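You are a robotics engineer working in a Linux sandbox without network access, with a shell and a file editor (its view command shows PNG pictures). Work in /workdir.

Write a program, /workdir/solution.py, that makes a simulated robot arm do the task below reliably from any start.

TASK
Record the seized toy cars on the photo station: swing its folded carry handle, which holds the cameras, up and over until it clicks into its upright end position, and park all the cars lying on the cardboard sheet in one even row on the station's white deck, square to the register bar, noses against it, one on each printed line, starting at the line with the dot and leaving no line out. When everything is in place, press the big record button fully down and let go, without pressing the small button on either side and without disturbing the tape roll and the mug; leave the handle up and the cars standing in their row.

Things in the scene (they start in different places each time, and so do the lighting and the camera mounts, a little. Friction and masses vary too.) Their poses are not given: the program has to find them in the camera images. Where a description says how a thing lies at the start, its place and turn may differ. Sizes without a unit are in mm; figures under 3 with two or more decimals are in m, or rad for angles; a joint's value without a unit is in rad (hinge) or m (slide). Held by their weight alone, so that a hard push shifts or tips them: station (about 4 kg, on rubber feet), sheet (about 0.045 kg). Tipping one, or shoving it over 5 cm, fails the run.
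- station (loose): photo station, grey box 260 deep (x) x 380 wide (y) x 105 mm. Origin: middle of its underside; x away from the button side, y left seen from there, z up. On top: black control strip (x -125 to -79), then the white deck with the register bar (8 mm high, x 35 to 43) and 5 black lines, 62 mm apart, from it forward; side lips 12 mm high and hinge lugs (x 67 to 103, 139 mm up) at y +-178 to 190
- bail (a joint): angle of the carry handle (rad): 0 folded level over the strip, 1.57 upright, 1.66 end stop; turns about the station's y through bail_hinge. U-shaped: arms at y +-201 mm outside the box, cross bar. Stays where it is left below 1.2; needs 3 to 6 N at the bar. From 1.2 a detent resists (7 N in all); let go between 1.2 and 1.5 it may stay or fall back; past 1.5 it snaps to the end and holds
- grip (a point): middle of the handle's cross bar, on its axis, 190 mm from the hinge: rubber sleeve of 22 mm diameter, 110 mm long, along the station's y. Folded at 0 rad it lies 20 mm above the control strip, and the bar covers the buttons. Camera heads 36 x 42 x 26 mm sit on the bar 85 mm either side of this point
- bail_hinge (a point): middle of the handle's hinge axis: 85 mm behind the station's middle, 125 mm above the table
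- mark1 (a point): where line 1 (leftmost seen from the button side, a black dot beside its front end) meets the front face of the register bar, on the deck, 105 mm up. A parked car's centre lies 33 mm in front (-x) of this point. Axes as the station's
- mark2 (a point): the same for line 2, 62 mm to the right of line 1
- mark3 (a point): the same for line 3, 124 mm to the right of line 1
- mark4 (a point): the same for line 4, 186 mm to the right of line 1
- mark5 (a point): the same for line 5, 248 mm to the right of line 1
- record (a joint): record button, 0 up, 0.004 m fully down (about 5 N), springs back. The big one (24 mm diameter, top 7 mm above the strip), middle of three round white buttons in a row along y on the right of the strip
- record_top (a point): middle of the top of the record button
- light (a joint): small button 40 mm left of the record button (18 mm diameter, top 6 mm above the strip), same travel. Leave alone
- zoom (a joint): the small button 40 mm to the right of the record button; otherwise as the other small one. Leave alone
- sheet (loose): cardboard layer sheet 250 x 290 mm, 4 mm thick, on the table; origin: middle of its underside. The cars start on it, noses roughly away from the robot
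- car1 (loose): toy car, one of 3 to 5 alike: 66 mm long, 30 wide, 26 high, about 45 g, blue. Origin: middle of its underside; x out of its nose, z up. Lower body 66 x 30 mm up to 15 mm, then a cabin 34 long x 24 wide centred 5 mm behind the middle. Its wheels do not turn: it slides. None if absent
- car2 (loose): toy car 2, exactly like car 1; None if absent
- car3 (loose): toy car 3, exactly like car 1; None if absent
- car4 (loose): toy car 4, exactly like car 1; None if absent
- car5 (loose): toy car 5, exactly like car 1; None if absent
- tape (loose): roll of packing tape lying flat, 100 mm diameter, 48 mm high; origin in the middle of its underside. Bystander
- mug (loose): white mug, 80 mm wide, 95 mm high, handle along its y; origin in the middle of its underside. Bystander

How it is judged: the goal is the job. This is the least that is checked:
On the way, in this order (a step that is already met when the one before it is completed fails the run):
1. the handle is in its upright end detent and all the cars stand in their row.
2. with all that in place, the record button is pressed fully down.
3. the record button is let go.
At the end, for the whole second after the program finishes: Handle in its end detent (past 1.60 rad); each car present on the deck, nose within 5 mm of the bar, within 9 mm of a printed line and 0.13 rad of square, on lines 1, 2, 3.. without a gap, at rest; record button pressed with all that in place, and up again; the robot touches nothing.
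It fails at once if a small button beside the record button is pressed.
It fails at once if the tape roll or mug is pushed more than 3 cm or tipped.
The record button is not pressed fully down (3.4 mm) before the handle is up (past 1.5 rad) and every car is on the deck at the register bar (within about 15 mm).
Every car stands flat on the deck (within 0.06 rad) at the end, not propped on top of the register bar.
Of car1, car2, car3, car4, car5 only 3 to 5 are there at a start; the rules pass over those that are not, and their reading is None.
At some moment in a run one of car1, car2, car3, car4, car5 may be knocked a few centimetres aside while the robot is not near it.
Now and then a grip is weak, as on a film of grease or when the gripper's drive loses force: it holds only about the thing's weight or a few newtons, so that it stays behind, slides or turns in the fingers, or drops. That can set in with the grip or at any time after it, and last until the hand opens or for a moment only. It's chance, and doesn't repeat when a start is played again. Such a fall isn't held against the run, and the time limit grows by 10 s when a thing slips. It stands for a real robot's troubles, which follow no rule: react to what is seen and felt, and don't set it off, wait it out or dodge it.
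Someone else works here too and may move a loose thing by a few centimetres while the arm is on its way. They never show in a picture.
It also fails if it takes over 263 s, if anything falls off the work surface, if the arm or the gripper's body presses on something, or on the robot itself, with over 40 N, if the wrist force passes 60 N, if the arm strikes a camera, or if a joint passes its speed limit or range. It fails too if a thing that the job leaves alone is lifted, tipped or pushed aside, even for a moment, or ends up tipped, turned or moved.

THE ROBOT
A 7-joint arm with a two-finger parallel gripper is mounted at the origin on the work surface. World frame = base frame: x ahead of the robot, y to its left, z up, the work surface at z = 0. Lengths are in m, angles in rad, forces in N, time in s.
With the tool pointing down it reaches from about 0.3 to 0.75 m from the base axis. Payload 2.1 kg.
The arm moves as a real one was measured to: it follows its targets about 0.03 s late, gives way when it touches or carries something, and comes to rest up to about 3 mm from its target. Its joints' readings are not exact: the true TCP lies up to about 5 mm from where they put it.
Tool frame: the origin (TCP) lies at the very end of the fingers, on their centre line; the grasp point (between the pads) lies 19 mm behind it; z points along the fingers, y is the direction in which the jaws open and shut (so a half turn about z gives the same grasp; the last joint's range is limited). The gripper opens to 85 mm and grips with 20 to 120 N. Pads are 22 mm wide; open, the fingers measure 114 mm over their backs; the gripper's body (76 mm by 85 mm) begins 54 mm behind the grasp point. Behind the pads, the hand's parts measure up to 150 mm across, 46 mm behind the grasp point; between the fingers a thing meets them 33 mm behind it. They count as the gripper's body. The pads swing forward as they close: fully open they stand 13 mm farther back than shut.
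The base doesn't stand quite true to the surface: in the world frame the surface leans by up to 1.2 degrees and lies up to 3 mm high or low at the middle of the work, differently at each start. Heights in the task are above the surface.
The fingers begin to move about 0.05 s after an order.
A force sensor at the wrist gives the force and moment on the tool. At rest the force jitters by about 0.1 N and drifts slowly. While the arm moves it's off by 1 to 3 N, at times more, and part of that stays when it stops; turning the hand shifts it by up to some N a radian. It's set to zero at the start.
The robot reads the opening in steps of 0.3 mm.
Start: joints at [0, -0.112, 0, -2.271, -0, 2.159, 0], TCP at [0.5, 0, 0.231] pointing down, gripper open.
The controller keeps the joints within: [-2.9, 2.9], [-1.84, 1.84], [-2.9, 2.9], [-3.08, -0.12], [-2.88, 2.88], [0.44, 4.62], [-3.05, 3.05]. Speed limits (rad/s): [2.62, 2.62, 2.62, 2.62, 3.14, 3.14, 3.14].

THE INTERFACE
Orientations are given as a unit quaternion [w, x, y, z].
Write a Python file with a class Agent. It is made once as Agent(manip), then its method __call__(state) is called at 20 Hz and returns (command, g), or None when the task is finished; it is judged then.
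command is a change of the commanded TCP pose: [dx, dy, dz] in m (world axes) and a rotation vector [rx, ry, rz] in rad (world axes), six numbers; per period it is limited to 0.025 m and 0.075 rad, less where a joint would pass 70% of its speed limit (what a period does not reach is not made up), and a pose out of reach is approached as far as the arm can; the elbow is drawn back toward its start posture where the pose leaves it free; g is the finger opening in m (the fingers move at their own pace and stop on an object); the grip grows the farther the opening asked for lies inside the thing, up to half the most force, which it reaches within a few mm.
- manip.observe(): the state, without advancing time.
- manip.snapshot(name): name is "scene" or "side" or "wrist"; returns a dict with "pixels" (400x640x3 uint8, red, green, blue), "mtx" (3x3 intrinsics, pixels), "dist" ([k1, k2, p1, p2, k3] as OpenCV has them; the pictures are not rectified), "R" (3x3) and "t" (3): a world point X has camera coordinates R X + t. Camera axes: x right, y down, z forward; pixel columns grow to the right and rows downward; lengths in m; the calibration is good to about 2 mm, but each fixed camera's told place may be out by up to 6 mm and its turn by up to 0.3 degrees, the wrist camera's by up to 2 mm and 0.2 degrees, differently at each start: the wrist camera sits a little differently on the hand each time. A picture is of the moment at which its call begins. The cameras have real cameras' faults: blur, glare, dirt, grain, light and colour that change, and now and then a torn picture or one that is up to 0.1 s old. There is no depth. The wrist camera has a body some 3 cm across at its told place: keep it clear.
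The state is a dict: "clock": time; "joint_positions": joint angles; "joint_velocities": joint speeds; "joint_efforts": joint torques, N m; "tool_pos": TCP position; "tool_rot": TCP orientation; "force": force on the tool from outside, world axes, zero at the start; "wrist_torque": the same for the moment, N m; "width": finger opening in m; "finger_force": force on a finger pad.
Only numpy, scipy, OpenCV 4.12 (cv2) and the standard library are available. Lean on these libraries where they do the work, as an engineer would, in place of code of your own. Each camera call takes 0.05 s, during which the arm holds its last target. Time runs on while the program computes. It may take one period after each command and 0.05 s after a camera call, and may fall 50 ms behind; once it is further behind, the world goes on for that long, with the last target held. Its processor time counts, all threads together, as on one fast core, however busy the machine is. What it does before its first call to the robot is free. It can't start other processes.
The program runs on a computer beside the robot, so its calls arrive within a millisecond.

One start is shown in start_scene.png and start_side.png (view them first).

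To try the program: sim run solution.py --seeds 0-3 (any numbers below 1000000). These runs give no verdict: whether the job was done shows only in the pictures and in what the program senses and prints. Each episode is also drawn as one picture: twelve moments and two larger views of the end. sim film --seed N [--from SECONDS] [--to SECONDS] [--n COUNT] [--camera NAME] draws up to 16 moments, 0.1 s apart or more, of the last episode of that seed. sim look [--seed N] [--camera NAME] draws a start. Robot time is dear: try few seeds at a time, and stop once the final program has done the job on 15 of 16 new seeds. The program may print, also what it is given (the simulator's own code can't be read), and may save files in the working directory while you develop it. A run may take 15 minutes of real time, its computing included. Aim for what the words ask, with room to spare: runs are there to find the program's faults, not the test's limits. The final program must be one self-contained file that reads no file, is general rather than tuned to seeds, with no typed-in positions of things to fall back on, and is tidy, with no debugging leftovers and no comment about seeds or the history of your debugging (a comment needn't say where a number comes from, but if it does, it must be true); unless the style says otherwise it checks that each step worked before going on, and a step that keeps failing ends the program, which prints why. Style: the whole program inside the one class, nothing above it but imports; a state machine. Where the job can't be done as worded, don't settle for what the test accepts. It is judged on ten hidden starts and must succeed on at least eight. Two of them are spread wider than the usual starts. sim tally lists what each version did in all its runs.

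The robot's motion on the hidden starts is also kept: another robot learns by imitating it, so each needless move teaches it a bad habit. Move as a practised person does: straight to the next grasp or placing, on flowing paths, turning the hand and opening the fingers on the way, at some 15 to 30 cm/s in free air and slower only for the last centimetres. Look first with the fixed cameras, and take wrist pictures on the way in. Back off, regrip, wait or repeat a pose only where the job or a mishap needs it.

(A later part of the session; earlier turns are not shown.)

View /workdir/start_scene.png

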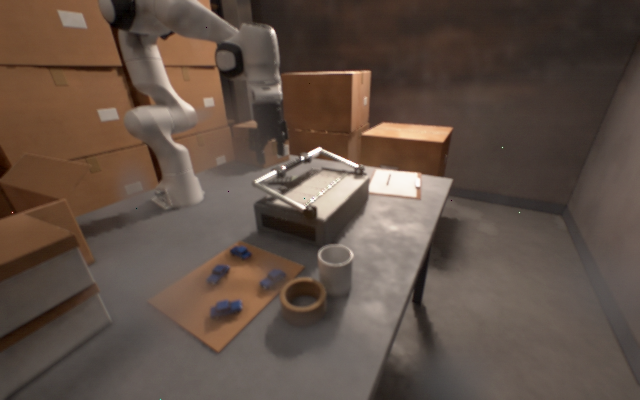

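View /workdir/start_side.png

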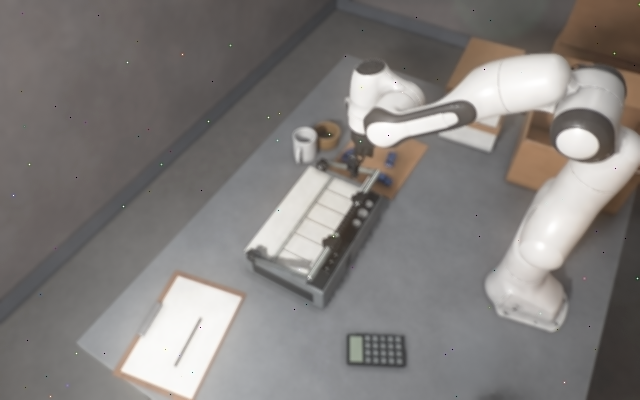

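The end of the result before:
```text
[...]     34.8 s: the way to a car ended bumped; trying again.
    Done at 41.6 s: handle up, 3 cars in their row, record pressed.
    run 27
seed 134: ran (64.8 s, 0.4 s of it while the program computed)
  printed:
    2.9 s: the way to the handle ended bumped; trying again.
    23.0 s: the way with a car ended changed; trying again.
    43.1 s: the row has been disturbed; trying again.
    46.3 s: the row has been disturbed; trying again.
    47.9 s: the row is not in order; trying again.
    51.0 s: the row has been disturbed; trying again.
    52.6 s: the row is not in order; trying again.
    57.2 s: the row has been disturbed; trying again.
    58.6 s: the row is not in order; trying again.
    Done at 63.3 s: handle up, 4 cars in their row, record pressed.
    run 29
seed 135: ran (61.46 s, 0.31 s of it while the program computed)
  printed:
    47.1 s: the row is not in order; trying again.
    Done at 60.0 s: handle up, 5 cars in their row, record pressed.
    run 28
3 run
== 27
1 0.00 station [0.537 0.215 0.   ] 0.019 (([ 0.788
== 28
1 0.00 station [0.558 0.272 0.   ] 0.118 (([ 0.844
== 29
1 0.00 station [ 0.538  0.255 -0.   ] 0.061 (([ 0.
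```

```bash
cd /workdir && F='slide|in hand|press \['; awk '$2>24' runs/27.txt | grep -v -E "$F" | cut -c1-170 | head -90; echo =======; awk '$2>20 && $2<25 || $2>38' runs/29.txt | grep -v -E "$F" | cut -c1-170 | head -130
```

```bash
cd /workdir && F='slide|in hand|press \['; awk '$2>42' runs/28.txt | grep -v -E "$F" | cut -c1-200 | head -110; ls pics/film_*_135.png
```

```text
1 24.36 -> choose
1 24.36 -> reach_car
1 24.36 plan (0 0.040) slack 13.165 len 0.637 rooms [ 3.4 12.4] goal [ 0.566 -0.201  0.011  0.034  0.094  2.658]
2 24.96 deck 1 -0.458 0.833 0.004 range 0.224 share 0.865
2 24.96 look ([544.2 202.5   1.2] 0.035 True 1.660) () 3
2 26.51 look None () 3
2 27.11 look None ((T [ 566.5 -201.8   22.5] 2.812 0 0.949 1.252 S None)) 3
2 27.31 look None ((T [ 566.9 -201.4   23.6] 2.806 0 0.891 1.252 S None)) 3
2 27.51 look None ((T [ 565.9 -200.9   23.1] 2.818 0 0.935 1.252 S None)) 3
1 28.11 -> grip_car
1 28.36 grip 28.910 55.194 [-0.536 -1.343  0.328] q7 -3.014 err [ 1.41  -0.148  1.369  0.432  0.472  0.551] ground 10.139
1 28.36 -> carry
1 28.36 plan (0.020 0) slack 9.795 len 0.618 rooms [6.5 4.4] goal [ 0.54   0.202  0.115  0.004 -0.101  0.035]
2 28.91 look None () 2
2 30.46 look ([543.5 202.8  -3.1] 0.029 True 1.660) () 2
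2 31.06 deck 1 -1.938 0.141 0.019 range 0.298 share 1.000
2 31.06 look ([544.8 202.9  -0.5] 0.021 True 1.660) () 2
2 31.26 deck 0 -2.470 -0.497 0.026 range 0.309 share 0.966
2 31.26 deck 1 -1.857 -0.223 -0.020 range 0.275 share 0.929
2 31.26 look ([544.5 203.3   0.6] 0.020 True 1.660) () 2
2 31.46 deck 0 -1.228 0.620 0.033 range 0.273 share 0.964
2 31.46 look ([544.9 202.7   0.7] 0.023 True 1.660) () 2
1 32.06 -> set_down
1 32.21 touch True [-1.6 -0.3  5.4] car z [ -1.9  -0.1 108.1]
1 32.56 -> choose
1 32.56 -> inspect
1 32.56 plan (0 0) slack 13.377 len 0.135 rooms [ 3.9 42.6] goal [ 0.544  0.191  0.206 -0.002 -0.005  0.023]
2 33.31 deck 0 -1.376 -1.004 0.001 range 0.268 share 0.893
2 33.31 deck 2 -2.280 0.876 0.097 range 0.225 share 0.913
2 33.31 look ([543.6 203.1   1.5] 0.025 True 1.660) () 3
2 33.51 deck 0 -1.708 0.064 0.004 range 0.301 share 1.000
2 33.51 deck 1 -1.277 0.592 -0.004 range 0.276 share 0.946
2 33.51 deck 2 -2.400 1.027 0.105 range 0.262 share 1.000
2 33.51 look ([545.  203.    1.1] 0.025 True 1.660) () 3
2 33.71 deck 0 -1.350 0.500 0.019 range 0.301 share 1.000
2 33.71 deck 1 -1.203 0.861 0.002 range 0.275 share 0.892
2 33.71 deck 2 -2.424 1.354 0.109 range 0.260 share 1.000
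2 33.71 look ([545.3 202.7   0.5] 0.026 True 1.660) (( [544.4 204.3 118.5] 0.136 0 1.000 0.900 S None)) 3
1 33.71 -> choose
1 33.71 -> reach_car
1 33.71 plan (0 0) slack 2.776 len 0.102 rooms [43.4  6.7] goal [ 0.543  0.204  0.109  0.014 -0.099  0.136]
2 33.91 deck 2 -2.932 1.405 0.104 range 0.237 share 0.955
2 33.91 deck 0 -1.705 0.671 0.022 range 0.285 share 1.000
2 33.91 deck 1 -1.458 0.557 0.003 range 0.255 share 1.000
2 33.91 look ([545.2 202.8   0.5] 0.026 True 1.660) ((T [544.  204.4 118.5] 0.130 0 0.955 1.234 S None)) 3
2 34.11 deck 2 -1.530 1.042 0.094 range 0.217 share 0.971
2 34.11 deck 0 -0.641 0.718 0.032 range 0.264 share 1.000
2 34.11 deck 1 -0.398 0.383 -0.008 range 0.233 share 0.963
2 34.11 look ([544.7 202.4   0.6] 0.025 True 1.660) ((T [544.7 203.9 118.6] 0.119 0 0.971 1.234 S None)) 3
1 34.26 bump [-15.5  -3.4  47.7] 0.026
1 34.76 -> choose
1 34.76 -> reach_car
1 34.76 plan (0 0) slack 2.000 len 0.071 rooms [48.9  6.7] goal [ 0.544  0.204  0.109  0.012 -0.099  0.119]
2 34.91 deck 2 -1.646 1.724 0.093 range 0.223 share 1.000
2 34.91 deck 0 -1.090 0.586 0.031 range 0.271 share 0.964
2 34.91 deck 1 -0.921 0.585 0.008 range 0.241 share 1.000
2 34.91 look ([544.7 202.6   0.8] 0.025 True 1.660) ((T [544.6 204.6 118.8] 0.118 0 1.000 1.234 S None)) 3
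2 35.11 deck 2 -1.192 1.877 0.096 range 0.204 share 0.953
2 35.11 deck 0 -0.481 1.079 0.050 range 0.256 share 0.929
2 35.11 look ([544.7 202.5   0.8] 0.025 True 1.660) ((T [545.  204.7 118.8] 0.121 0 0.953 1.234 S None)) 3
1 35.66 -> grip_car
1 35.91 grip 28.320 62.666 [-0.036 -0.164 -0.251] q7 0.280 err [0.23  0.064 0.147 2.109 0.627 1.93 ] ground 105.782
1 35.91 -> carry
1 35.91 plan (0 0) slack 4.175 len 0.005 rooms [0.  4.3] goal [ 0.542  0.203  0.113  0.002 -0.103  0.025]
1 36.26 -> set_down
1 36.31 touch True [-1.1  0.5  4.1] car z [ -0.4   1.1 122.6]
1 36.31 reseat
1 38.01 -> choose
1 38.01 -> inspect
1 38.01 plan (0 0) slack 13.280 len 0.135 rooms [ 3.5 42.6] goal [ 0.544  0.191  0.206 -0.003 -0.004  0.025]
2 38.76 deck 0 -1.382 -0.974 -0.002 range 0.267 share 0.893
2 38.76 deck 1 -0.605 -0.470 0.008 range 0.239 share 1.000
2 38.76 deck 2 -1.019 0.586 0.001 range 0.224 share 0.907
2 38.76 look ([543.5 203.1   1.5] 0.026 True 1.660) () 3
1 38.76 -> press
1 38.76 plan (0 0) slack 2.000 len 0.249 rooms [54.6 -0.5] goal [ 0.441  0.105  0.119 -0.001  0.007  0.026]
2 39.31 deck 0 4.264 0.962 0.049 range 0.372 share 0.857
2 39.31 deck 1 1.131 0.827 0.016 range 0.338 share 1.000
2 39.31 look ([544.2 203.4   1.1] 0.026 True 1.660) () 3
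2 39.51 look ([544.3 203.1   1.5] 0.024 True 1.660) () 3
2 39.71 look ([543.8 202.6   2.9] 0.024 True 1.660) () 3
1 40.21 row 0 (-0.500 0.200 1.600 -0.500 0.100)
1 40.21 row 1 (0.000 -0.000 2.700 -0.000 -0.100)
1 40.21 row 2 (-0.600 -0.500 7.500 -0.100 0.100)
1 41.46 -> finish
1 41.61 row 0 (1.100 -0.100 -1.600 0.400 -0.200)
1 41.61 row 1 (0.000 -0.100 2.800 -0.100 0.200)
1 41.61 row 2 (-0.600 -0.100 -0.100 0.100 -0.000)
1 41.61 -> None
=======
1 20.02 -> grip_car
1 20.27 grip 28.320 60.698 [1.343 1.249 1.004] q7 -2.637 err [ 1.284 -0.364  0.331  1.427 -0.689  1.899] ground 3.195
1 20.27 -> carry
1 20.27 plan (0 0) slack 2.000 len 0.802 rooms [6.8 4.4] goal [ 0.508  0.307  0.114  0.008 -0.093  0.062]
2 20.82 look None (( [ 490.4 -310.1   14.3] -1.994 0 0.870 0.942 S None)) 3
2 22.62 look None () 3
2 23.02 deck 0 -1.251 -23.116 0.034 range 0.276 share 1.000
2 23.02 look ([515.8 246.3   2.9] 0.053 True 1.660) () 3
1 23.02 -> carry
1 23.02 plan (0 0) slack 2.860 len 0.132 rooms [66.5  4.4] goal [ 0.513  0.246  0.116  0.007 -0.098  0.053]
2 23.23 look ([515.7 246.7   1.8] 0.048 True 1.660) () 3
2 23.43 look ([515.4 247.4   2.4] 0.060 True 1.660) () 3
2 23.62 look ([514.9 246.8   2.4] 0.064 True 1.660) () 3
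1 24.23 -> set_down
1 24.43 touch True [-0.5 -0.8  5. ] car z [ -1.4  -0.4 106.6]
1 24.82 -> choose
1 24.82 -> reach_car
1 24.82 plan (0 0) slack 2.000 len 0.705 rooms [ 3.6 11.2] goal [ 0.491 -0.309  0.005 -0.091  0.041 -1.994]
2 38.27 deck 3 -1.235 -1.225 0.027 range 0.224 share 0.848
2 38.27 look ([516.1 247.8   0.8] 0.068 True 1.660) () 3
2 38.48 look None () 3
2 38.67 deck 2 -1.533 -1.195 0.015 range 0.218 share 0.778
2 38.67 look ([516.1 248.    0.7] 0.054 True 1.660) () 3
1 39.27 -> set_down
1 39.38 touch True [-1.2 -0.   5.1] car z [ -1.3  61.1 108.6]
1 39.73 -> choose
1 39.73 -> inspect
1 39.73 plan (0 0) slack 17.841 len 0.255 rooms [-5.  44.8] goal [ 0.518  0.204  0.242  0.004 -0.001  0.054]
2 40.58 look None () 4
2 41.43 deck 2 -1.090 -0.722 0.012 range 0.304 share 0.974
2 41.43 deck 3 -1.067 -0.717 0.021 range 0.304 share 0.949
2 41.43 deck 1 -1.118 1.173 0.014 range 0.317 share 0.973
2 41.43 deck 0 -1.928 -0.353 0.014 range 0.340 share 0.963
2 41.43 look ([516.3 246.7   3.3] 0.056 True 1.660) () 4
1 41.43 -> press
1 41.43 plan (0 0) slack 6.919 len 0.272 rooms [57.2 -0.5] goal [ 0.416  0.146  0.12   0.003 -0.     0.056]
2 41.93 deck 3 1.017 -0.745 0.078 range 0.312 share 0.900
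2 41.93 look ([515.2 246.4   3.9] 0.061 True 1.660) () 4
2 42.13 look ([515.2 246.3   5.7] 0.058 True 1.660) () 4
2 42.38 look ([515.3 245.8   6.9] 0.055 True 1.660) () 4
2 42.58 look ([515.  245.3   5.7] 0.055 True 1.660) () 4
1 43.08 row 0 (-30.800 12.500 55.400 9.500 -6.900)
1 43.08 -> inspect
1 43.08 plan (0 0) slack 28.819 len 0.267 rooms [-0.5 44.8] goal [ 0.517  0.201  0.247  0.002 -0.     0.055]
2 43.68 look ([515.6 245.9   4.2] 0.058 True 1.660) () 4
2 44.23 look ([516.7 246.5   4.4] 0.060 True 1.660) () 4
2 44.43 deck 2 -2.022 -1.704 0.004 range 0.294 share 0.811
2 44.43 deck 3 -1.909 -1.530 -0.007 range 0.285 share 0.891
2 44.43 look ([516.7 247.    4.6] 0.063 True 1.660) () 4
2 44.63 deck 2 -1.110 -1.020 0.000 range 0.284 share 0.909
2 44.63 deck 3 -1.350 -0.962 0.004 range 0.276 share 0.913
2 44.63 deck 1 -0.795 0.388 0.038 range 0.305 share 0.815
2 44.63 look ([516.2 246.9   3.8] 0.064 True 1.660) () 4
2 44.83 deck 0 -1.392 -0.023 0.008 range 0.340 share 0.821
2 44.83 deck 2 -1.358 -0.861 -0.005 range 0.288 share 0.932
2 44.83 deck 3 -1.719 -0.618 0.018 range 0.280 share 0.891
2 44.83 deck 1 -0.939 0.416 0.018 range 0.309 share 0.778
2 44.83 look ([516.3 246.8   3.6] 0.063 True 1.660) () 4
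1 44.83 -> press
1 44.83 plan (0 0) slack 2.000 len 0.227 rooms [47.  -0.5] goal [0.417 0.145 0.12  0.004 0.001 0.063]
2 45.43 deck 1 1.365 1.387 0.010 range 0.355 share 0.864
2 45.43 deck 0 -1.782 -22.197 0.041 range 0.373 share 0.818
2 45.43 look ([515.1 246.3   4. ] 0.060 True 1.660) () 4
2 45.63 look ([514.9 245.9   5.8] 0.056 True 1.660) () 4
2 45.83 look ([515.  245.4   6.1] 0.055 True 1.660) () 4
1 46.33 row 0 (0.400 -0.100 -0.400 0.100 0.000)
1 46.33 row 1 (-0.000 0.100 0.000 0.000 0.000)
1 46.33 row 2 (3.100 -2.000 4.400 1.000 0.900)
1 46.33 -> inspect
1 46.33 plan (0 0) slack 28.819 len 0.267 rooms [-0.5 44.8] goal [0.517 0.202 0.248 0.002 0.    0.055]
2 46.93 look ([515.7 245.7   4.1] 0.056 True 1.660) () 4
2 47.48 look ([516.6 246.4   4.4] 0.059 True 1.660) () 4
2 47.68 deck 2 -2.224 -1.669 -0.008 range 0.295 share 0.838
2 47.68 deck 3 -2.395 -1.637 0.008 range 0.285 share 0.761
2 47.68 deck 1 -1.084 0.195 0.045 range 0.317 share 0.821
2 47.68 look ([516.9 247.    4.4] 0.063 True 1.660) () 4
2 47.88 deck 2 -1.204 -1.032 -0.010 range 0.285 share 0.932
2 47.88 deck 3 -1.401 -0.963 -0.007 range 0.277 share 0.870
2 47.88 deck 1 -0.781 0.660 0.009 range 0.306 share 0.778
2 47.88 look ([516.2 246.9   3.8] 0.064 True 1.660) () 3
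1 47.88 -> choose
1 47.88 -> view_car
1 47.88 plan (0 0) slack 32.189 len 0.167 rooms [46.8 52.1] goal [0.502 0.368 0.255 0.    0.    0.055]
2 48.28 deck 2 -1.416 -1.550 -0.019 range 0.286 share 0.932
2 48.28 deck 3 -1.558 -0.813 -0.006 range 0.281 share 0.804
2 48.28 deck 1 -0.999 -0.109 0.001 range 0.305 share 0.926
2 48.28 look ([516.2 247.4   3.6] 0.061 True 1.660) () 4
2 48.48 deck 2 -0.872 -1.968 -0.007 range 0.284 share 0.935
2 48.48 deck 3 -0.771 -1.837 -0.011 range 0.288 share 0.955
2 48.48 deck 1 -0.882 -0.105 -0.005 range 0.294 share 0.919
2 48.48 look ([515.7 248.1   2.7] 0.058 True 1.660) () 4
2 48.68 deck 2 -0.540 -2.024 -0.026 range 0.290 share 0.886
2 48.68 deck 3 -0.547 -1.606 0.010 range 0.305 share 1.000
2 48.68 deck 1 -0.621 -0.267 0.014 range 0.288 share 0.872
2 48.68 deck 0 -1.008 -1.233 -0.008 range 0.300 share 0.919
2 48.68 look ([516.  248.1   1.6] 0.056 True 1.660) ((T [510.1 370.5 120. ] 0.048 0 0.919 1.085 - None)) 4
2 48.88 deck 0 -1.037 -1.274 -0.003 range 0.292 share 1.000
2 48.88 deck 2 -1.038 -2.085 0.006 range 0.303 share 0.919
2 48.88 deck 3 -0.734 -1.750 -0.005 range 0.327 share 1.000
2 48.88 deck 1 -0.302 0.015 -0.016 range 0.291 share 0.949
2 48.88 look ([516.3 248.    0.8] 0.058 True 1.660) () 4
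1 48.88 -> choose
1 48.88 -> inspect
1 48.88 plan (0 0) slack 29.229 len 0.165 rooms [52.9 44.8] goal [ 0.518  0.204  0.242  0.004 -0.001  0.058]
2 49.58 deck 2 -0.742 -0.332 0.020 range 0.282 share 0.957
2 49.58 deck 3 -1.151 -0.457 0.018 range 0.288 share 0.932
2 49.58 deck 1 -0.368 1.770 0.018 range 0.290 share 0.909
2 49.58 deck 0 -0.290 0.092 0.009 range 0.310 share 0.778
2 49.58 look ([515.8 246.2   1.6] 0.064 True 1.660) () 4
1 49.58 -> press
1 49.58 plan (0 0) slack 4.378 len 0.255 rooms [50.7 -0.5] goal [0.417 0.144 0.119 0.005 0.005 0.064]
2 50.13 deck 1 0.993 1.371 0.026 range 0.352 share 0.818
2 50.13 deck 0 -1.708 -21.991 0.040 range 0.371 share 0.773
2 50.13 look ([515.3 246.    3.6] 0.059 True 1.660) () 4
2 50.33 look ([515.2 245.8   6. ] 0.055 True 1.660) () 4
2 50.53 look ([514.8 245.4   6.4] 0.056 True 1.660) () 4
1 51.03 row 0 (0.200 0.100 -0.900 -0.100 -0.000)
1 51.03 row 1 (1.700 2.800 -3.500 -0.200 0.400)
1 51.03 row 2 (3.300 1.300 -1.300 -0.100 0.500)
1 51.03 row 3 (5.900 2.400 -0.100 -1.000 1.000)
1 51.03 -> inspect
1 51.03 plan (0 0) slack 28.819 len 0.267 rooms [-0.5 44.8] goal [0.517 0.202 0.248 0.001 0.    0.056]
2 51.63 look ([515.8 245.7   3.9] 0.056 True 1.660) () 4
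2 52.18 look ([516.7 246.4   4.1] 0.059 True 1.660) () 4
2 52.38 deck 2 -2.522 -1.637 -0.015 range 0.294 share 0.811
2 52.38 deck 3 -2.592 -1.399 -0.006 range 0.285 share 0.870
2 52.38 look ([517.2 247.    4.8] 0.063 True 1.660) () 4
2 52.58 deck 2 -1.162 -1.191 -0.014 range 0.285 share 0.919
2 52.58 deck 3 -1.415 -0.902 0.004 range 0.278 share 0.935
2 52.58 deck 1 -0.777 0.750 0.017 range 0.307 share 0.815
```

```text
2 43.31 look None () 4
2 44.21 look None () 4
2 44.41 deck 3 -0.404 -0.017 0.048 range 0.265 share 0.889
2 44.41 look ([568.7 261.8  -4.5] 0.111 True 1.660) () 4
2 44.61 look ([568.8 262.4  -4.9] 0.113 True 1.660) () 4
2 44.81 deck 2 -3.146 -4.385 0.133 range 0.270 share 0.952
2 44.81 look ([569.1 262.3  -4.9] 0.115 True 1.660) () 4
1 45.41 -> set_down
1 45.61 touch True [-1.161  0.123  3.097] car z [  -1.4 -124.4  108.4]
1 45.96 -> choose
1 45.96 -> inspect
1 45.96 plan (0 0) slack 13.035 len 0.263 rooms [ 3.6 54.3] goal [ 0.578  0.189  0.273 -0.001 -0.     0.115]
2 46.61 deck 2 -3.318 -3.510 0.175 range 0.266 share 1.000
2 46.61 deck 3 -0.393 0.115 0.067 range 0.240 share 0.917
2 46.61 deck 4 0.226 1.284 -0.015 range 0.225 share 0.927
2 46.61 look ([570.1 261.6  -4.1] 0.102 True 1.660) () 5
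2 47.06 deck 0 -2.219 -1.180 0.016 range 0.436 share 1.000
2 47.06 deck 2 -2.810 -3.246 0.104 range 0.371 share 0.757
2 47.06 deck 3 -0.514 0.079 0.012 range 0.352 share 1.000
2 47.06 deck 4 -0.606 0.342 -0.038 range 0.343 share 1.000
2 47.06 deck 2 -48.171 21.275 0.133 range 0.371 share 0.963
2 47.06 look ([570.5 262.3  -5.7] 0.113 True 1.660) (( [570.1 259.3 112.3] 0.217 0 0.757 0.900 S None)) 5
1 47.06 -> choose
1 47.06 -> reach_car
1 47.06 plan (0 0) slack 2.000 len 0.268 rooms [92.   0.8] goal [ 0.565  0.258  0.115  0.     0.    -1.354]
2 47.66 deck 2 -3.181 -3.593 0.138 range 0.340 share 0.974
2 47.66 deck 0 -1.542 0.195 0.071 range 0.380 share 1.000
2 47.66 deck 2 -48.940 21.648 0.143 range 0.335 share 0.977
2 47.66 deck 3 -1.210 -0.814 0.002 range 0.339 share 1.000
2 47.66 deck 4 -0.746 -0.935 -0.029 range 0.347 share 1.000
2 47.66 look ([571.3 262.2  -5.1] 0.106 True 1.660) (( [522.4 279.  112.9] 0.249 0 0.977 0.565 S None) (T [570.6 258.7 112.9] 0.244 0 0.974 1.644 S None)) 5
2 48.06 deck 2 -2.942 -4.242 0.115 range 0.307 share 0.955
2 48.06 deck 0 -1.856 -0.725 -0.005 range 0.322 share 0.842
2 48.06 deck 2 -48.457 21.711 0.143 range 0.298 share 1.000
2 48.06 deck 3 -1.055 -1.770 0.001 range 0.319 share 1.000
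2 48.06 look ([569.8 261.7  -4.8] 0.113 True 1.660) (( [521.5 278.4 113.3] 0.256 0 1.000 0.954 S None) (T [569.6 257.7 113.2] 0.228 0 0.955 1.644 S None)) 5
2 48.26 deck 2 -2.722 -4.241 0.114 range 0.288 share 0.977
2 48.26 deck 0 -0.512 -0.647 -0.021 range 0.294 share 0.939
2 48.26 deck 2 -47.693 21.606 0.138 range 0.277 share 0.975
2 48.26 deck 3 -0.919 -1.665 -0.000 range 0.304 share 1.000
2 48.26 look ([569.1 261.   -5.5] 0.118 True 1.660) (( [521.4 277.5 112.6] 0.256 0 0.975 0.954 S None) (T [569.1 257.2 112.5] 0.231 0 0.977 1.644 S None)) 5
2 48.46 deck 2 -2.980 -4.244 0.110 range 0.264 share 1.000
2 48.46 deck 2 -47.848 21.156 0.156 range 0.254 share 0.844
2 48.46 look ([568.8 260.8  -5.4] 0.118 True 1.660) (( [521.  276.9 112.6] 0.274 0 0.844 0.954 S None) (T [568.5 257.  112.6] 0.228 0 1.000 1.644 S None)) 5
2 48.66 deck 2 -2.951 -4.365 0.107 range 0.240 share 0.974
2 48.66 deck 2 -47.460 20.943 0.171 range 0.230 share 0.778
2 48.66 look ([568.  260.5  -5.8] 0.119 True 1.660) (( [520.6 276.4 112.3] 0.291 0 0.778 0.954 S None) (T [567.8 256.6 112.2] 0.226 0 0.974 1.644 S None)) 5
2 48.86 deck 2 -2.981 -4.352 0.115 range 0.204 share 1.000
2 48.86 deck 2 -47.907 20.804 0.161 range 0.193 share 0.921
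2 48.86 look ([567.9 260.5  -5.5] 0.111 True 1.660) (( [520.2 276.4 112.6] 0.272 0 0.921 0.954 S None) (T [567.7 256.4 112.5] 0.226 0 1.000 1.644 S None)) 5
1 49.31 -> grip_car
1 49.56 grip 32.155 63.219 [0.604 0.581 0.739] q7 1.782 err [ 0.056  0.216  2.4   -1.342  0.928  2.656] ground 99.509
1 49.56 -> carry
1 49.56 plan (0 0) slack 2.000 len 0.183 rooms [-0.7  4.4] goal [ 0.554  0.322  0.121 -0.004  0.004 -1.46 ]
1 50.91 -> set_down
1 51.26 touch True [-0.35   0.719  3.133] car z [ -1.2  61.7 103. ]
1 51.61 -> choose
1 51.61 -> reach_car
1 51.61 plan (0 0) slack 2.000 len 0.183 rooms [-9.2  6.7] goal [ 0.519  0.276  0.103  0.027 -0.096  0.272]
2 52.06 deck 0 -1.838 0.027 0.009 range 0.176 share 0.902
2 52.06 deck 1 -1.481 0.486 -0.016 range 0.192 share 0.941
2 52.06 look ([567.9 260.8  -6.8] 0.114 True 1.660) () 5
2 52.26 deck 0 -2.532 1.036 0.026 range 0.196 share 0.957
2 52.26 deck 1 -0.841 1.156 -0.002 range 0.209 share 1.000
2 52.26 look ([567.2 260.   -6.6] 0.102 True 1.660) () 5
2 52.46 deck 2 -47.300 21.544 0.143 range 0.221 share 0.895
2 52.46 deck 0 -2.377 0.776 0.020 range 0.206 share 0.978
2 52.46 deck 1 -0.728 1.120 -0.002 range 0.215 share 0.973
2 52.46 look ([567.7 260.3  -6.6] 0.104 True 1.660) ((T [520.4 277.2 111.4] 0.246 0 0.895 1.593 S None)) 5
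2 52.66 deck 2 -47.480 21.358 0.137 range 0.224 share 0.938
2 52.66 deck 0 -1.905 0.355 0.016 range 0.220 share 0.935
2 52.66 deck 1 -0.548 0.857 -0.006 range 0.224 share 1.000
2 52.66 look ([568.4 260.6  -6. ] 0.111 True 1.660) ((T [520.8 277.2 112. ] 0.248 0 0.938 1.593 S None)) 5
2 52.86 deck 2 -47.565 21.526 0.162 range 0.222 share 1.000
2 52.86 deck 0 -1.752 0.748 0.020 range 0.230 share 0.977
2 52.86 deck 1 -0.310 1.036 -0.008 range 0.229 share 0.953
2 52.86 look ([568.7 260.7  -5.6] 0.112 True 1.660) ((T [521.  277.6 112.3] 0.273 0 1.000 1.593 S None)) 5
2 53.06 deck 2 -47.740 21.458 0.174 range 0.221 share 0.838
2 53.06 deck 0 -1.986 0.254 0.022 range 0.242 share 0.917
2 53.06 deck 1 -0.142 1.345 -0.010 range 0.236 share 0.932
2 53.06 look ([569.1 261.3  -5.1] 0.113 True 1.660) ((T [521.2 277.9 112.7] 0.287 0 0.838 1.593 S None)) 5
2 53.26 deck 2 -47.649 21.584 0.163 range 0.219 share 0.909
2 53.26 deck 4 -1.373 -0.961 -0.078 range 0.291 share 1.000
2 53.26 deck 1 -0.369 1.193 -0.008 range 0.241 share 0.969
2 53.26 look ([569.5 261.6  -4.7] 0.116 True 1.660) ((T [521.3 278.3 113.1] 0.279 0 0.909 1.593 S None)) 5
2 53.46 deck 2 -47.664 22.155 0.146 range 0.219 share 0.978
2 53.46 deck 0 -1.984 -0.128 0.038 range 0.263 share 0.864
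2 53.46 deck 4 -0.640 -0.928 -0.068 range 0.280 share 1.000
2 53.46 look ([569.6 262.   -4.6] 0.119 True 1.660) ((T [521.3 279.1 113.1] 0.265 0 0.978 1.593 S None)) 5
2 53.66 deck 2 -47.296 21.935 0.144 range 0.216 share 0.913
2 53.66 deck 3 0.658 -1.476 0.003 range 0.247 share 0.960
2 53.66 deck 4 0.157 -1.314 -0.060 range 0.269 share 0.955
2 53.66 look ([569.4 262.4  -4.9] 0.120 True 1.660) ((T [521.7 279.3 113. ] 0.264 0 0.913 1.593 S None)) 5
2 53.86 deck 2 -46.462 22.339 0.155 range 0.205 share 0.907
2 53.86 deck 3 2.979 -1.630 0.013 range 0.234 share 0.960
2 53.86 deck 4 3.321 -2.003 -0.046 range 0.254 share 0.864
2 53.86 look ([569.  262.7  -5.3] 0.117 True 1.660) ((T [522.2 280.1 112.6] 0.272 0 0.907 1.593 S None)) 5
1 54.36 -> grip_car
1 54.61 grip 28.320 62.099 [-0.022 -0.192 -0.684] q7 0.293 err [ 0.808 -0.28   1.031  0.574 -2.286 -2.348] ground 99.556
1 54.61 -> carry
1 54.61 plan (0 0) slack 2.851 len 0.146 rooms [0.9 4.4] goal [ 0.567  0.263  0.108  0.008 -0.103  0.118]
1 55.86 -> set_down
1 56.21 touch True [-0.9 -0.4  5.8] car z [ -1.4  -0.2 104.4]
1 56.66 -> choose
1 56.66 -> inspect
1 56.66 plan (0 0) slack 9.862 len 0.310 rooms [ 3.6 54.3] goal [ 0.577  0.19   0.273 -0.004 -0.001  0.117]
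2 57.31 deck 0 -2.821 -1.882 0.017 range 0.261 share 0.857
2 57.31 deck 3 -1.033 -0.692 0.019 range 0.222 share 0.884
2 57.31 deck 4 -0.925 0.740 -0.027 range 0.240 share 0.926
2 57.31 deck 1 -0.859 0.598 0.020 range 0.235 share 0.920
pics/film_78_135.png
pics/film_81_135.png
```

```bash
cd /workdir && cat src/a_head.py src/b_states.py
```

```bash
cd /workdir && cat src/c_motion.py
```

```bash
cd /workdir && cat src/f_cars.py src/d_geom.py
```

```text
import cv2
import numpy as np
from numpy.lib.stride_tricks import sliding_window_view
from scipy.ndimage import gaussian_filter1d
from scipy.spatial.transform import Rotation


class Agent:
    """Raises the photo station's handle, parks the cars in a row and presses record.

    A state machine: every state is a generator that yields one command per period and returns
    the name of the next state. Frames are 4x4 matrices. A hand pose is the vector
    [x, y, z, lean about x, lean about y, yaw]; its yaw is not wrapped, so that it follows the last joint.
    """

    DT = 0.05
    SPEED, TURN_SPEED = 0.27, 1.05
    TWIST = 3.0  # how far the hand may yaw either way from the arm's bearing
    RAMP = 0.36  # seconds from rest to full speed
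    GATE = 0.035  # the hand stays this far from its goal until the pictures agree on it
    CLOSE = 0.29  # a wrist picture from within this range is a close one
    VIEW_TURNS = (0, 0.8, -0.8, 1.6, -1.6, 2.4, -2.4)  # yaws to try, from the present one, for a clear view
    STIFFNESS = 2300.0  # of the arm in contact, N/m
    TIME_LIMIT = 255.0

    # The station, in its own frame.
    DECK = 0.105
    LINES = 0.124 - 0.062 * np.arange(5)
    BAR_FACE = 0.035
    STRIP_EDGE, DECK_FRONT, LINE_END, DECK_BACK = -0.079, -0.0713, 0.032, 0.1257
    HINGE = np.array([0.085, 0.0, 0.125])
    HANDLE_RADIUS = 0.19
    HANDLE_UP = 1.66
    HANDLE_ANGLES = np.arange(0.0, 1.72, 0.01)
    BUTTON = np.array([-0.1055, -0.095, 0.112])
    STATION_BOXES = np.array([  # middle and half size, mirrored in y: body, lip, lug, register bar, buttons with a margin
        [(0, 0, 0.05), (0.13, 0.19, 0.052)],
        [(0.02, 0.184, 0.11), (0.105, 0.006, 0.007)],
        [(0.085, 0.195, 0.122), (0.018, 0.017, 0.017)],
        [(0.039, 0, 0.108), (0.004, 0.178, 0.005)],
        [(-0.1055, 0.095, 0.106), (0.016, 0.056, 0.01)],
    ])
    HANDLE_BOXES = np.array([  # the same from the hinge, folded: arm, cross bar, camera head with its lens
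        [(-0.095, 0.201, 0), (0.1, 0.007, 0.011)],
        [(-0.19, 0, 0), (0.01, 0.208, 0.01)],
        [(-0.186, 0.085, 0), (0.026, 0.019, 0.014)],
    ])

    # The hand, in the tool frame: its camera, and spheres round its body, the camera and the arm's wrist.
    CAMERA = np.array([-0.078, 0.024, -0.143])
    WRIST_SPHERES = np.array([
        (0, 0, -0.11, 0.047), (0, 0, -0.15, 0.047), (0, 0, -0.2, 0.052), (0, 0, -0.25, 0.056), (0, 0, -0.3, 0.06),
        (0.04, 0.06, -0.195, 0.022), (0.06, 0.04, -0.195, 0.022), (*CAMERA, 0.027),
    ])

    # The car, in its own frame. Each part is a box (x range, y range, z range, slope of its two
    # ends) with the shade of its top, sides and ends. Shade 0 is the ground.
    TOP, SIDE, END, GLASS, HEADLIGHT, TAILLIGHT, TYRE = range(1, 8)
    CAR_MIDDLE = np.array([0.0, 0.0, 0.013])
    CAR_HALF = np.array([0.033, 0.015, 0.013])
    CAR_PARTS = (
        ((-0.0328, 0.0328), (-0.0145, 0.0145), (0.004, 0.015), 0.0, (TOP, SIDE, END)),
        ((-0.0235, 0.0115), (-0.0113, 0.0113), (0.015, 0.0245), 0.55, (TOP, GLASS, GLASS)),
        ((-0.019, 0.0058), (-0.0115, 0.0115), (0.0235, 0.026), 0.0, (TOP, SIDE, END)),
        ((0.0145, 0.0265), (-0.0152, 0.0152), (0.0, 0.011), 0.0, (TYRE,) * 3),
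        ((-0.0265, -0.0145), (-0.0152, 0.0152), (0.0, 0.011), 0.0, (TYRE,) * 3),
        ((0.032, 0.0337), (0.006, 0.013), (0.008, 0.0125), 0.0, (HEADLIGHT,) * 3),
        ((0.032, 0.0337), (-0.013, -0.006), (0.008, 0.0125), 0.0, (HEADLIGHT,) * 3),
        ((-0.0335, -0.032), (0.006, 0.013), (0.008, 0.0125), 0.0, (TAILLIGHT,) * 3),
        ((-0.0335, -0.032), (-0.013, -0.006), (0.008, 0.0125), 0.0, (TAILLIGHT,) * 3),
    )
    # The body and the roof as their outlines appear, a little inside their rounded edges.
    CAR_OUTLINE = (
        ((-0.032, 0.032), (-0.0136, 0.0136), (0.0065, 0.0137)),
        ((-0.0187, 0.0045), (-0.011, 0.011), (0.0235, 0.026)),
    )
    TOLERANCE = (0.004, 0.006, 0.09)  # of a parked car: from the bar, from its line, from square
    NOSE_GAP = 0.004  # a car is lowered this far short of the bar and then slid up to it
    HOVER = 0.004  # and its touchdown is felt for from this height

    def __init__(self, manip):
        cv2.setNumThreads(1)
        self.manip = manip
        self.marks, self.planes, self.edges = self.station_marks(), self.car_planes(), self.car_edges()
        self.state, self.running, self.failures = "survey", None, {}

        self.sensed = self.tool = self.aim = self.rest_force = None
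        self.stride = np.zeros(6)
        self.opening = 0.085

        self.station = self.last_station = self.side_station = None  # believed, last fitted, last seen from the side
        self.station_steady = None
        self.handle = self.handle_votes = None
        self.handle_up = False
        self.bystanders = []
        self.floor = 0.004
        self.yard = None  # the middle of where the cars started
        self.cars, self.empty = [], []  # the cars not in the hand, and sightings that proved false
        self.fleet = 3  # how many cars there are at least
        self.target = self.grasp = self.held = self.berth = None
        self.looked = -1.0
        self.wrist_grey = None  # the blueness of grey things in the first wrist picture
        self.mishap = self.recorded = False
        self.row = None  # the station's frame and the cars' patches as the side camera last saw them

    def __call__(self, state):
        self.sensed, self.tool = state, self.sensed_frame(state)
        if self.aim is None:
            self.aim = self.hand_pose(self.tool)
        if self.state is not None and state["clock"] > self.TIME_LIMIT:
            self.state = self.give_up("the time is up")
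        self.trace()  # DEV
        while self.state is not None:
            self.running = self.running or getattr(self, self.state)()
            try:
                return next(self.running), self.opening
            except StopIteration as finished:
                self.state, self.running = finished.value, None
                self.note('->', self.state)  # DEV
        self.dump()  # DEV
        return None

    def sensed_frame(self, sensed):
        return self.frame(sensed["tool_pos"], Rotation.from_quat(sensed["tool_rot"], scalar_first=True).as_rotvec())

    def give_up(self, reason):
        print(f"Giving up at {self.sensed['clock']:.1f} s: {reason}.")

    def retry(self, state, reason, limit=4):
        """The state to try again in, or None once the same thing has gone wrong too often."""
        self.failures[reason] = self.failures.get(reason, 0) + 1
        if self.failures[reason] > limit:
            return self.give_up(f"{reason}, {limit + 1} times")
        print(f"{self.sensed['clock']:.1f} s: {reason}; trying again.")
        return state

    # ------------------------------------------------------------------ states: the handle

    def survey(self):
        """Finds the station, its handle, the bystanders and the cars before moving."""
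        yield from self.brake()
        fixed = [self.picture("side"), self.picture("scene")]
        self.station = self.last_station = self.side_station = self.search_station(fixed[0])
        self.see_handle(fixed, self.station, 1.45 if self.handle_up else 1.55)
        self.bystanders = self.bystanders or self.find_bystanders(fixed)
        self.see_cars(self.picture("wrist"), None)
        for shot in fixed:
            self.sight_cars(shot)
        if not self.cars:
            return self.retry("survey", "no car is in sight")
        if self.yard is None:
            self.yard = np.median([car["middle"] for car in self.cars], 0)
            self.cars = [car for car in self.cars if car["measured"] or np.linalg.norm(car["middle"] - self.yard) < 0.3]
        self.note('station', self.station[:3, 3], self.heading(self.station), self.bystanders, [c['middle'] for c in self.cars])  # DEV
        return "choose" if self.handle_up else "reach_handle"

    def handle_pose(self, angle, depth):
        """The hand on the handle's sleeve, which lies `depth` up the pads; it leans away from the robot as the handle rises."""
        lean = -0.45 * np.clip(angle / 1.2, 0, 1) ** 2
        tool = self.frame(self.grip_point(angle), (0, lean, 0)) @ self.tool_frame([0, 0, 0, 0, 0, -np.pi / 2])
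        return self.hand_pose(self.station @ tool @ self.frame((0, 0, depth)))

    def handle_depth(self):
        """As deep a grasp as the control strip under the handle allows."""
        return min(0.0145 + self.HANDLE_RADIUS * np.sin(self.handle), 0.024)

    def reach_handle(self):
        def goal():
            return self.handle_pose(self.handle, self.handle_depth())

        self.target = None
        outcome = yield from self.travel(goal, 0.056, ready=lambda: self.station_steady)
        if outcome == "unseen" and self.station_unmoved():
            outcome = yield from self.travel(goal, 0.056, look=False)
        if outcome == "arrived":
            self.look()
            if self.station_steady is False:
                self.look()
            if np.linalg.norm(goal()[:2] - self.aim[:2]) > 0.005:
                outcome = yield from self.travel(goal, 0.056, look=False, run_in=False)
        if outcome == "arrived":
            return "grip_handle"
        if outcome != "changed":
            yield from self.back_off()
        return self.retry("survey" if outcome == "unseen" else "reach_handle", f"the way to the handle ended {outcome}")

    def grip_handle(self):
        self.rest_force = self.sensed["force"].copy()
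        yield from self.close(0.0205)
        if not 0.017 < self.sensed["width"] < 0.027 or self.sensed["finger_force"] < 2:
            yield from self.release(0.056)
            yield from self.back_off()
            return self.retry("survey", "the fingers missed the handle")
        return "swing_handle"

    def swing_handle(self):
        """Carries the bar along its arc into the detent, yielding to forces across the arc."""
        angle, depth, rate, slack = self.handle, self.handle_depth(), 0.0, 0
        give, end = self.aim[:3] - self.handle_pose(angle, depth)[:3], self.HANDLE_UP - 0.03
        while angle < end and slack < 4:
            rate = min(rate + 0.12, 1.0, np.sqrt(4 * (end - angle)) + 0.1)
            angle = min(angle + rate * self.DT, end)
            force = self.sensed["force"] - self.rest_force
            tangent = self.station[:3, :3] @ [np.sin(angle), 0, np.cos(angle)]
            across = force - (force @ tangent) * tangent
            give += 0.2 * across * max(1 - 4 / (np.linalg.norm(across) + 1e-9), 0) / self.STIFFNESS
            self.note('swing', angle, self.station[:3, :3].T @ force, 'tan', force @ tangent, 'give', give * 1e3, self.sensed['width'] * 1e3, self.sensed['finger_force'], level=2)  # DEV
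            if abs(force @ tangent) > 25:
                break
            slack = slack + 1 if self.sensed["finger_force"] < 1 and self.sensed["width"] < 0.0212 else 0
            yield self.command(self.handle_pose(angle, depth) + np.r_[give, 0, 0, 0], free=False)
        carried = angle >= end and self.sensed["finger_force"] > 5
        self.handle = angle if carried else max(self.handle, angle - 0.3)
        yield from self.release(0.05)
        fixed = [self.picture("side"), self.picture("scene")]
        self.side_station = self.search_station(fixed[0])
        self.see_handle(fixed, self.side_station, 1.45 if carried else 1.55)
        if self.handle_up:
            return "choose"
        yield from self.back_off()
        return self.retry("survey", "the handle did not reach its detent")

    # ------------------------------------------------------------------ states: the cars

    def parked(self, car):
        return car["slot"] is not None and car["slot"] < self.car_count()

    def row_complete(self):
        return all(map(self.parked, self.cars)) and len(self.cars) >= self.fleet

    def car_count(self):
        return min(max(len(self.cars) + (self.held is not None), self.fleet), len(self.LINES))

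    def choose(self):
        """Picks the next car and grasp; with none left over, goes on to check the row."""
        yield from ()  # this state only decides
        if all(map(self.parked, self.cars)):
            fixed = [self.picture("side"), self.picture("scene")]
            for shot in fixed:
                self.sight_cars(shot)
            self.remember_row(fixed[0])
        loose = [car for car in self.cars if not self.parked(car)]
        if not loose:
            return "inspect" if len(self.cars) >= self.fleet else "search"
        self.target, self.grasp = self.best_grasp([car for car in loose if car["measured"]])
        if self.target is not None:
            return "reach_car"
        self.target = next((car for car in loose if not car["measured"]), loose[0])
        if self.target["measured"]:
            return self.retry("view_car", "no car can be grasped where it lies", 2)
        return "view_car"

    def view_car(self):
        """Heads for a view of a car that has only been sighted, until a wrist picture has measured it."""
        car, since = self.target, self.looked
        view = self.view_pose(car["middle"], (1.2, -1.2, 2.0, -2.0) if car["views"] else self.VIEW_TURNS)

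        def goal():
            return view if self.knows(car) and not (car["steady"] and self.looked > since) else None

        outcome = yield from self.travel(goal, self.opening, ready=lambda: False, run_in=False)
        if outcome == "changed":
            return "choose"
        car["views"] += 1
        if not car["measured"] and car["views"] > 1:
            self.forget(car)
            self.empty.append(car["middle"])
        return self.retry("choose", "a sighted car could not be made out")

    def search(self):
        """Looks over the places where a missing car may lie hidden from the fixed cameras."""
        places = [self.yard] + [self.apply(self.station, [x, y, 0]) for x, y in ((0, -0.26), (-0.17, 0), (-0.03, 0), (0, 0.26))]
        count = len(self.cars)
        for place in places:
            view = self.view_pose(place + [0, 0, 0.08])
            yield from self.travel(lambda: view if len(self.cars) <= count else None, self.opening, run_in=False)
            self.look()
            if len(self.cars) > count:
                return "choose"
        self.empty = []
        if not self.mishap:
            self.fleet = max(count, 3)
        return self.retry("choose", "a car is missing", 1)

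    def knows(self, car):
        return any(car is other for other in self.cars)

    def reach_car(self):
        car, grasp = self.target, self.grasp
        pose, roll = self.grasp_pose(car, grasp), car["roll"]

        def goal():
            nonlocal pose
            if not self.knows(car) or self.parked(car) or car["roll"] != roll:
                return None
            if car["steady"]:
                new = self.grasp_pose(car, grasp)
                if abs(self.wrap(new[5] - pose[5])) < 0.3:
                    bearing = np.arctan2(new[1], new[0])
                    new[5] = np.clip(pose[5] + self.wrap(new[5] - pose[5]), bearing - self.TWIST, bearing + self.TWIST)
                pose = new
            return pose if self.clearance(pose, grasp["opening"]).min() > grasp["room"] - 0.004 else None

        def ready():
            if car["seen"] != self.looked and car["steady"]:
                return None
            return car["steady"] and car["range"] < self.CLOSE and car["certainty"] > 0.3

        outcome = yield from self.travel(goal, grasp["opening"], ready)
        if outcome == "changed":
            return self.retry("choose", "the car is not as it was", 15)
        if outcome == "unseen" and car["measured"] and car["misses"] < 1:
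            car["certainty"] += 0.3
            outcome = yield from self.travel(lambda: self.grasp_pose(car, grasp), grasp["opening"], look=False)
        if outcome != "arrived":
            yield from self.back_off()
            car["grasps"] += 1
            return self.retry("choose", f"the way to a car ended {outcome}", 6)
        return "grip_car"

    def grip_car(self):
        car, size = self.target, self.grasp["size"]
        car["grasps"] += 1
        yield from self.close(size - 0.016)
        self.note('grip', self.sensed['width'] * 1e3, self.sensed['finger_force'], self.sensed['force'], 'q7', self.sensed['joint_positions'][6], 'err', (self.hand_pose(self.tool) - self.aim) * 1e3, 'ground', car['ground'] * 1e3)  # DEV
        if not -0.009 < self.sensed["width"] - size < 0.009:
            yield from self.release(self.grasp["opening"])
            yield from self.back_off()
            self.look()
            return self.retry("choose", "the fingers missed the car", 6)
        in_hand = np.linalg.inv(self.tool) @ car["frame"]
        if self.sensed["width"] < size + 0.001:
            in_hand = self.frame(rotvec=(0, 0, -self.wrap(4 * self.heading(in_hand)) / 4)) @ in_hand
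        in_hand[1, 3] -= self.apply(in_hand, self.grasp["point"])[1]
        car.update(in_hand=in_hand, size=size, width=self.sensed["width"], slipped=False, shift=0.0)
        self.held, self.target = car, None
        self.forget(car)
        return "carry"

    def carry(self):
        """Takes the held car to the first free line or, if it cannot go there as it is held, to a free spot."""
        car = self.held
        self.berth = self.best_berth(car, car["in_hand"])
        if self.berth is None:
            self.berth = {"slot": None, "frame": self.resting(car["middle"], car["yaw"], car["roll"], car["ground"]),
                          "room": -1.0}
            self.berth["frame"][:3, :3] = (self.tool @ car["in_hand"])[:3, :3]
        berth = self.berth

        def goal():
            if self.clearance(self.berth_pose(berth, car["in_hand"]), car["size"] + 0.012).min() > berth["room"] - 0.005:
                return self.berth_pose(berth, car["in_hand"], 0.02 if car["slipped"] else self.HOVER)

        look = berth["slot"] is not None and not car["on_deck"]  # reaching for a car on the deck has just shown the station
        outcome = yield from self.travel(goal, self.opening, (lambda: self.station_steady) if look else None, look)
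        if outcome == "unseen" and self.station_unmoved():
            outcome = yield from self.travel(goal, self.opening, look=False)
        if outcome == "arrived":
            return "set_down"
        if outcome == "dropped":
            return "find_dropped"
        if outcome != "changed":
            yield from self.back_off()
        if outcome == "unseen":
            self.station = self.last_station = self.side_station = self.search_station(self.picture("side"))
        return self.retry("carry", f"the way with a car ended {outcome}", 8)

    def set_down(self):
        """Lowers the car until it touches, slides it up to the bar if it is on a line, and lets go.

        A car that touches early or never meets the bar sits askew in the fingers and is seated afresh.
        """
        car, slot = self.held, self.berth["slot"]
        self.rest_force = self.sensed["force"].copy()
        yield from self.lower(0.035 if car["slipped"] else 0.018)
        self.note('touch', True, self.sensed['force'] - self.rest_force, 'car z', (np.linalg.inv(self.station) @ self.tool @ car['in_hand'])[:3, 3] * 1e3)  # DEV
        if slot is not None and self.holds_car():
            height = (np.linalg.inv(self.station) @ self.tool @ car["in_hand"])[2, 3] - self.DECK
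            if height > 0.0055 or not (yield from self.slide_to_bar(self.NOSE_GAP, 0.007)):
                yield from self.reseat(0.008)
                yield from self.slide_to_bar(self.NOSE_GAP + 0.008, 0.02)
        if not self.holds_car():
            return "find_dropped"
        frame = self.tool @ car["in_hand"] if slot is None else self.slot_frame(slot, 0.0)
        middle = self.apply(frame, self.CAR_MIDDLE)
        ground = self.deck_height(self.station, middle) if slot is not None else self.floor
        roll = int(round(np.arctan2(frame[2, 1], frame[2, 2]) / (np.pi / 2))) % 4
        yield from self.release(self.sensed["width"] + 0.014)
        self.held = None
        yaw, certainty = self.heading(frame), min(car["certainty"], 0.4 if car["slipped"] else 0.9)
        car.update(frame=self.resting(middle, yaw, roll, ground), middle=middle, yaw=yaw, roll=roll, ground=ground,
                   on_deck=slot is not None, slot=slot, steady=False, doubts=0, base=self.station,
                   certainty=0.0 if slot is None else certainty)
        self.cars.append(car)
        self.recorded = False
        if car["grasps"] > 7:
            return self.give_up("one car will not stay in its place")
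        if slot is None:
            yield from self.back_off()
        return "choose"

    def find_dropped(self):
        """Stops and looks for a car that has left the fingers."""
        self.held, self.mishap = None, True
        count = len(self.cars)
        yield from self.brake()
        self.opening = 0.048
        over_station = self.scenery_distance(np.r_[self.aim[:2], 0.05]) < 0
        view = self.view_pose(np.r_[self.aim[:2], self.DECK if over_station else self.floor])
        view[3:] = self.aim[3:]
        view[2] = max(view[2] - 0.04, self.aim[2] + 0.01)
        yield from self.travel(lambda: view, self.opening, look=False, run_in=False)
        for _ in range(3):
            self.look()
            if len(self.cars) > count and self.cars[-1]["steady"]:
                break
            yield self.command(self.aim)
        if len(self.cars) <= count:
            for camera in ("side", "scene"):
                self.sight_cars(self.picture(camera))
        return self.retry("choose", "a car slipped out of the fingers", 8)

    # ------------------------------------------------------------------ states: the record button

    def inspect(self):
        """Rises on the way to the button until the wrist camera has seen every car in its place."""
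        y = 0.5 * (self.LINES[len(self.cars) - 1] + self.BUTTON[1]) + 0.035
        height = max(0.09, (self.LINES[0] + 0.055 - y) / 0.85 - 0.125)
        view = self.hand_pose(self.station @ self.tool_frame([0, y, self.DECK + height, 0, 0, 0]))
        self.target, since = None, self.looked

        def goal():
            checked = all(car["seen"] > since and car["doubts"] == 0 for car in self.cars)
            return view if self.row_complete() and not checked else None

        outcome = yield from self.travel(goal, 0.0, ready=lambda: False, run_in=False, near=0.08)
        if not self.row_complete():
            return self.retry("choose", "the row is not in order", 6)
        if outcome != "changed" and any(car["doubts"] for car in self.cars):
            return self.retry("survey", "the row could not be checked")
        return "finish" if self.recorded else "press"

    def press(self):
        """If nothing has moved since the inspection, presses the record button until it bottoms out."""
        inspected = self.station

        def goal():
            if self.row_complete() and self.station_shift(inspected, self.station) < 0.012:
                return self.hand_pose(self.station @ self.tool_frame([*self.BUTTON + [0, 0, 0.005], 0, 0, 0]))

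        outcome = yield from self.travel(goal, 0.0)
        if outcome == "changed":
            return self.retry("choose", "the row or the station has moved", 6)
        if outcome != "arrived":
            yield from self.back_off()
            return self.retry("survey", f"the way to the button ended {outcome}")
        if self.row_disturbed():
            return self.retry("inspect", "the row has been disturbed")
        up, rest = self.station[:3, 2], self.sensed["force"].copy()
        heights, forces = [], []
        for _ in range(25):
            heights.append(self.tool[:3, 3] @ up)
            forces.append((self.sensed["force"] - rest) @ up)
            self.note('press', self.apply(np.linalg.inv(self.station), self.tool[:3, 3]) * 1e3, forces[-1], level=2)  # DEV
            if min(forces[-2:]) > 10:
                break
            yield self.command(self.aim - np.r_[(0.0012 if forces[-1] < 10 else 0.0) * up, 0, 0, 0], free=False)
        first = next((k for k, force in enumerate(forces) if force > 1.5), 0)
        self.recorded = min(forces[-2:]) > 10 and heights[max(first - 1, 0)] - heights[-1] > 0.0025
        yield from self.back_off()
        if not self.recorded:
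            return self.retry("inspect", "the button did not go down", 2)
        return "finish"

    def finish(self):
        """Lets the arm come to rest and takes a last look at the row."""
        yield from self.brake()
        for _ in range(3):
            yield self.command(self.aim)
        if self.row_disturbed():
            return self.retry("inspect", "the row has been disturbed")
        print(f"Done at {self.sensed['clock']:.1f} s: handle up, {len(self.cars)} cars in their row, record pressed.")
```

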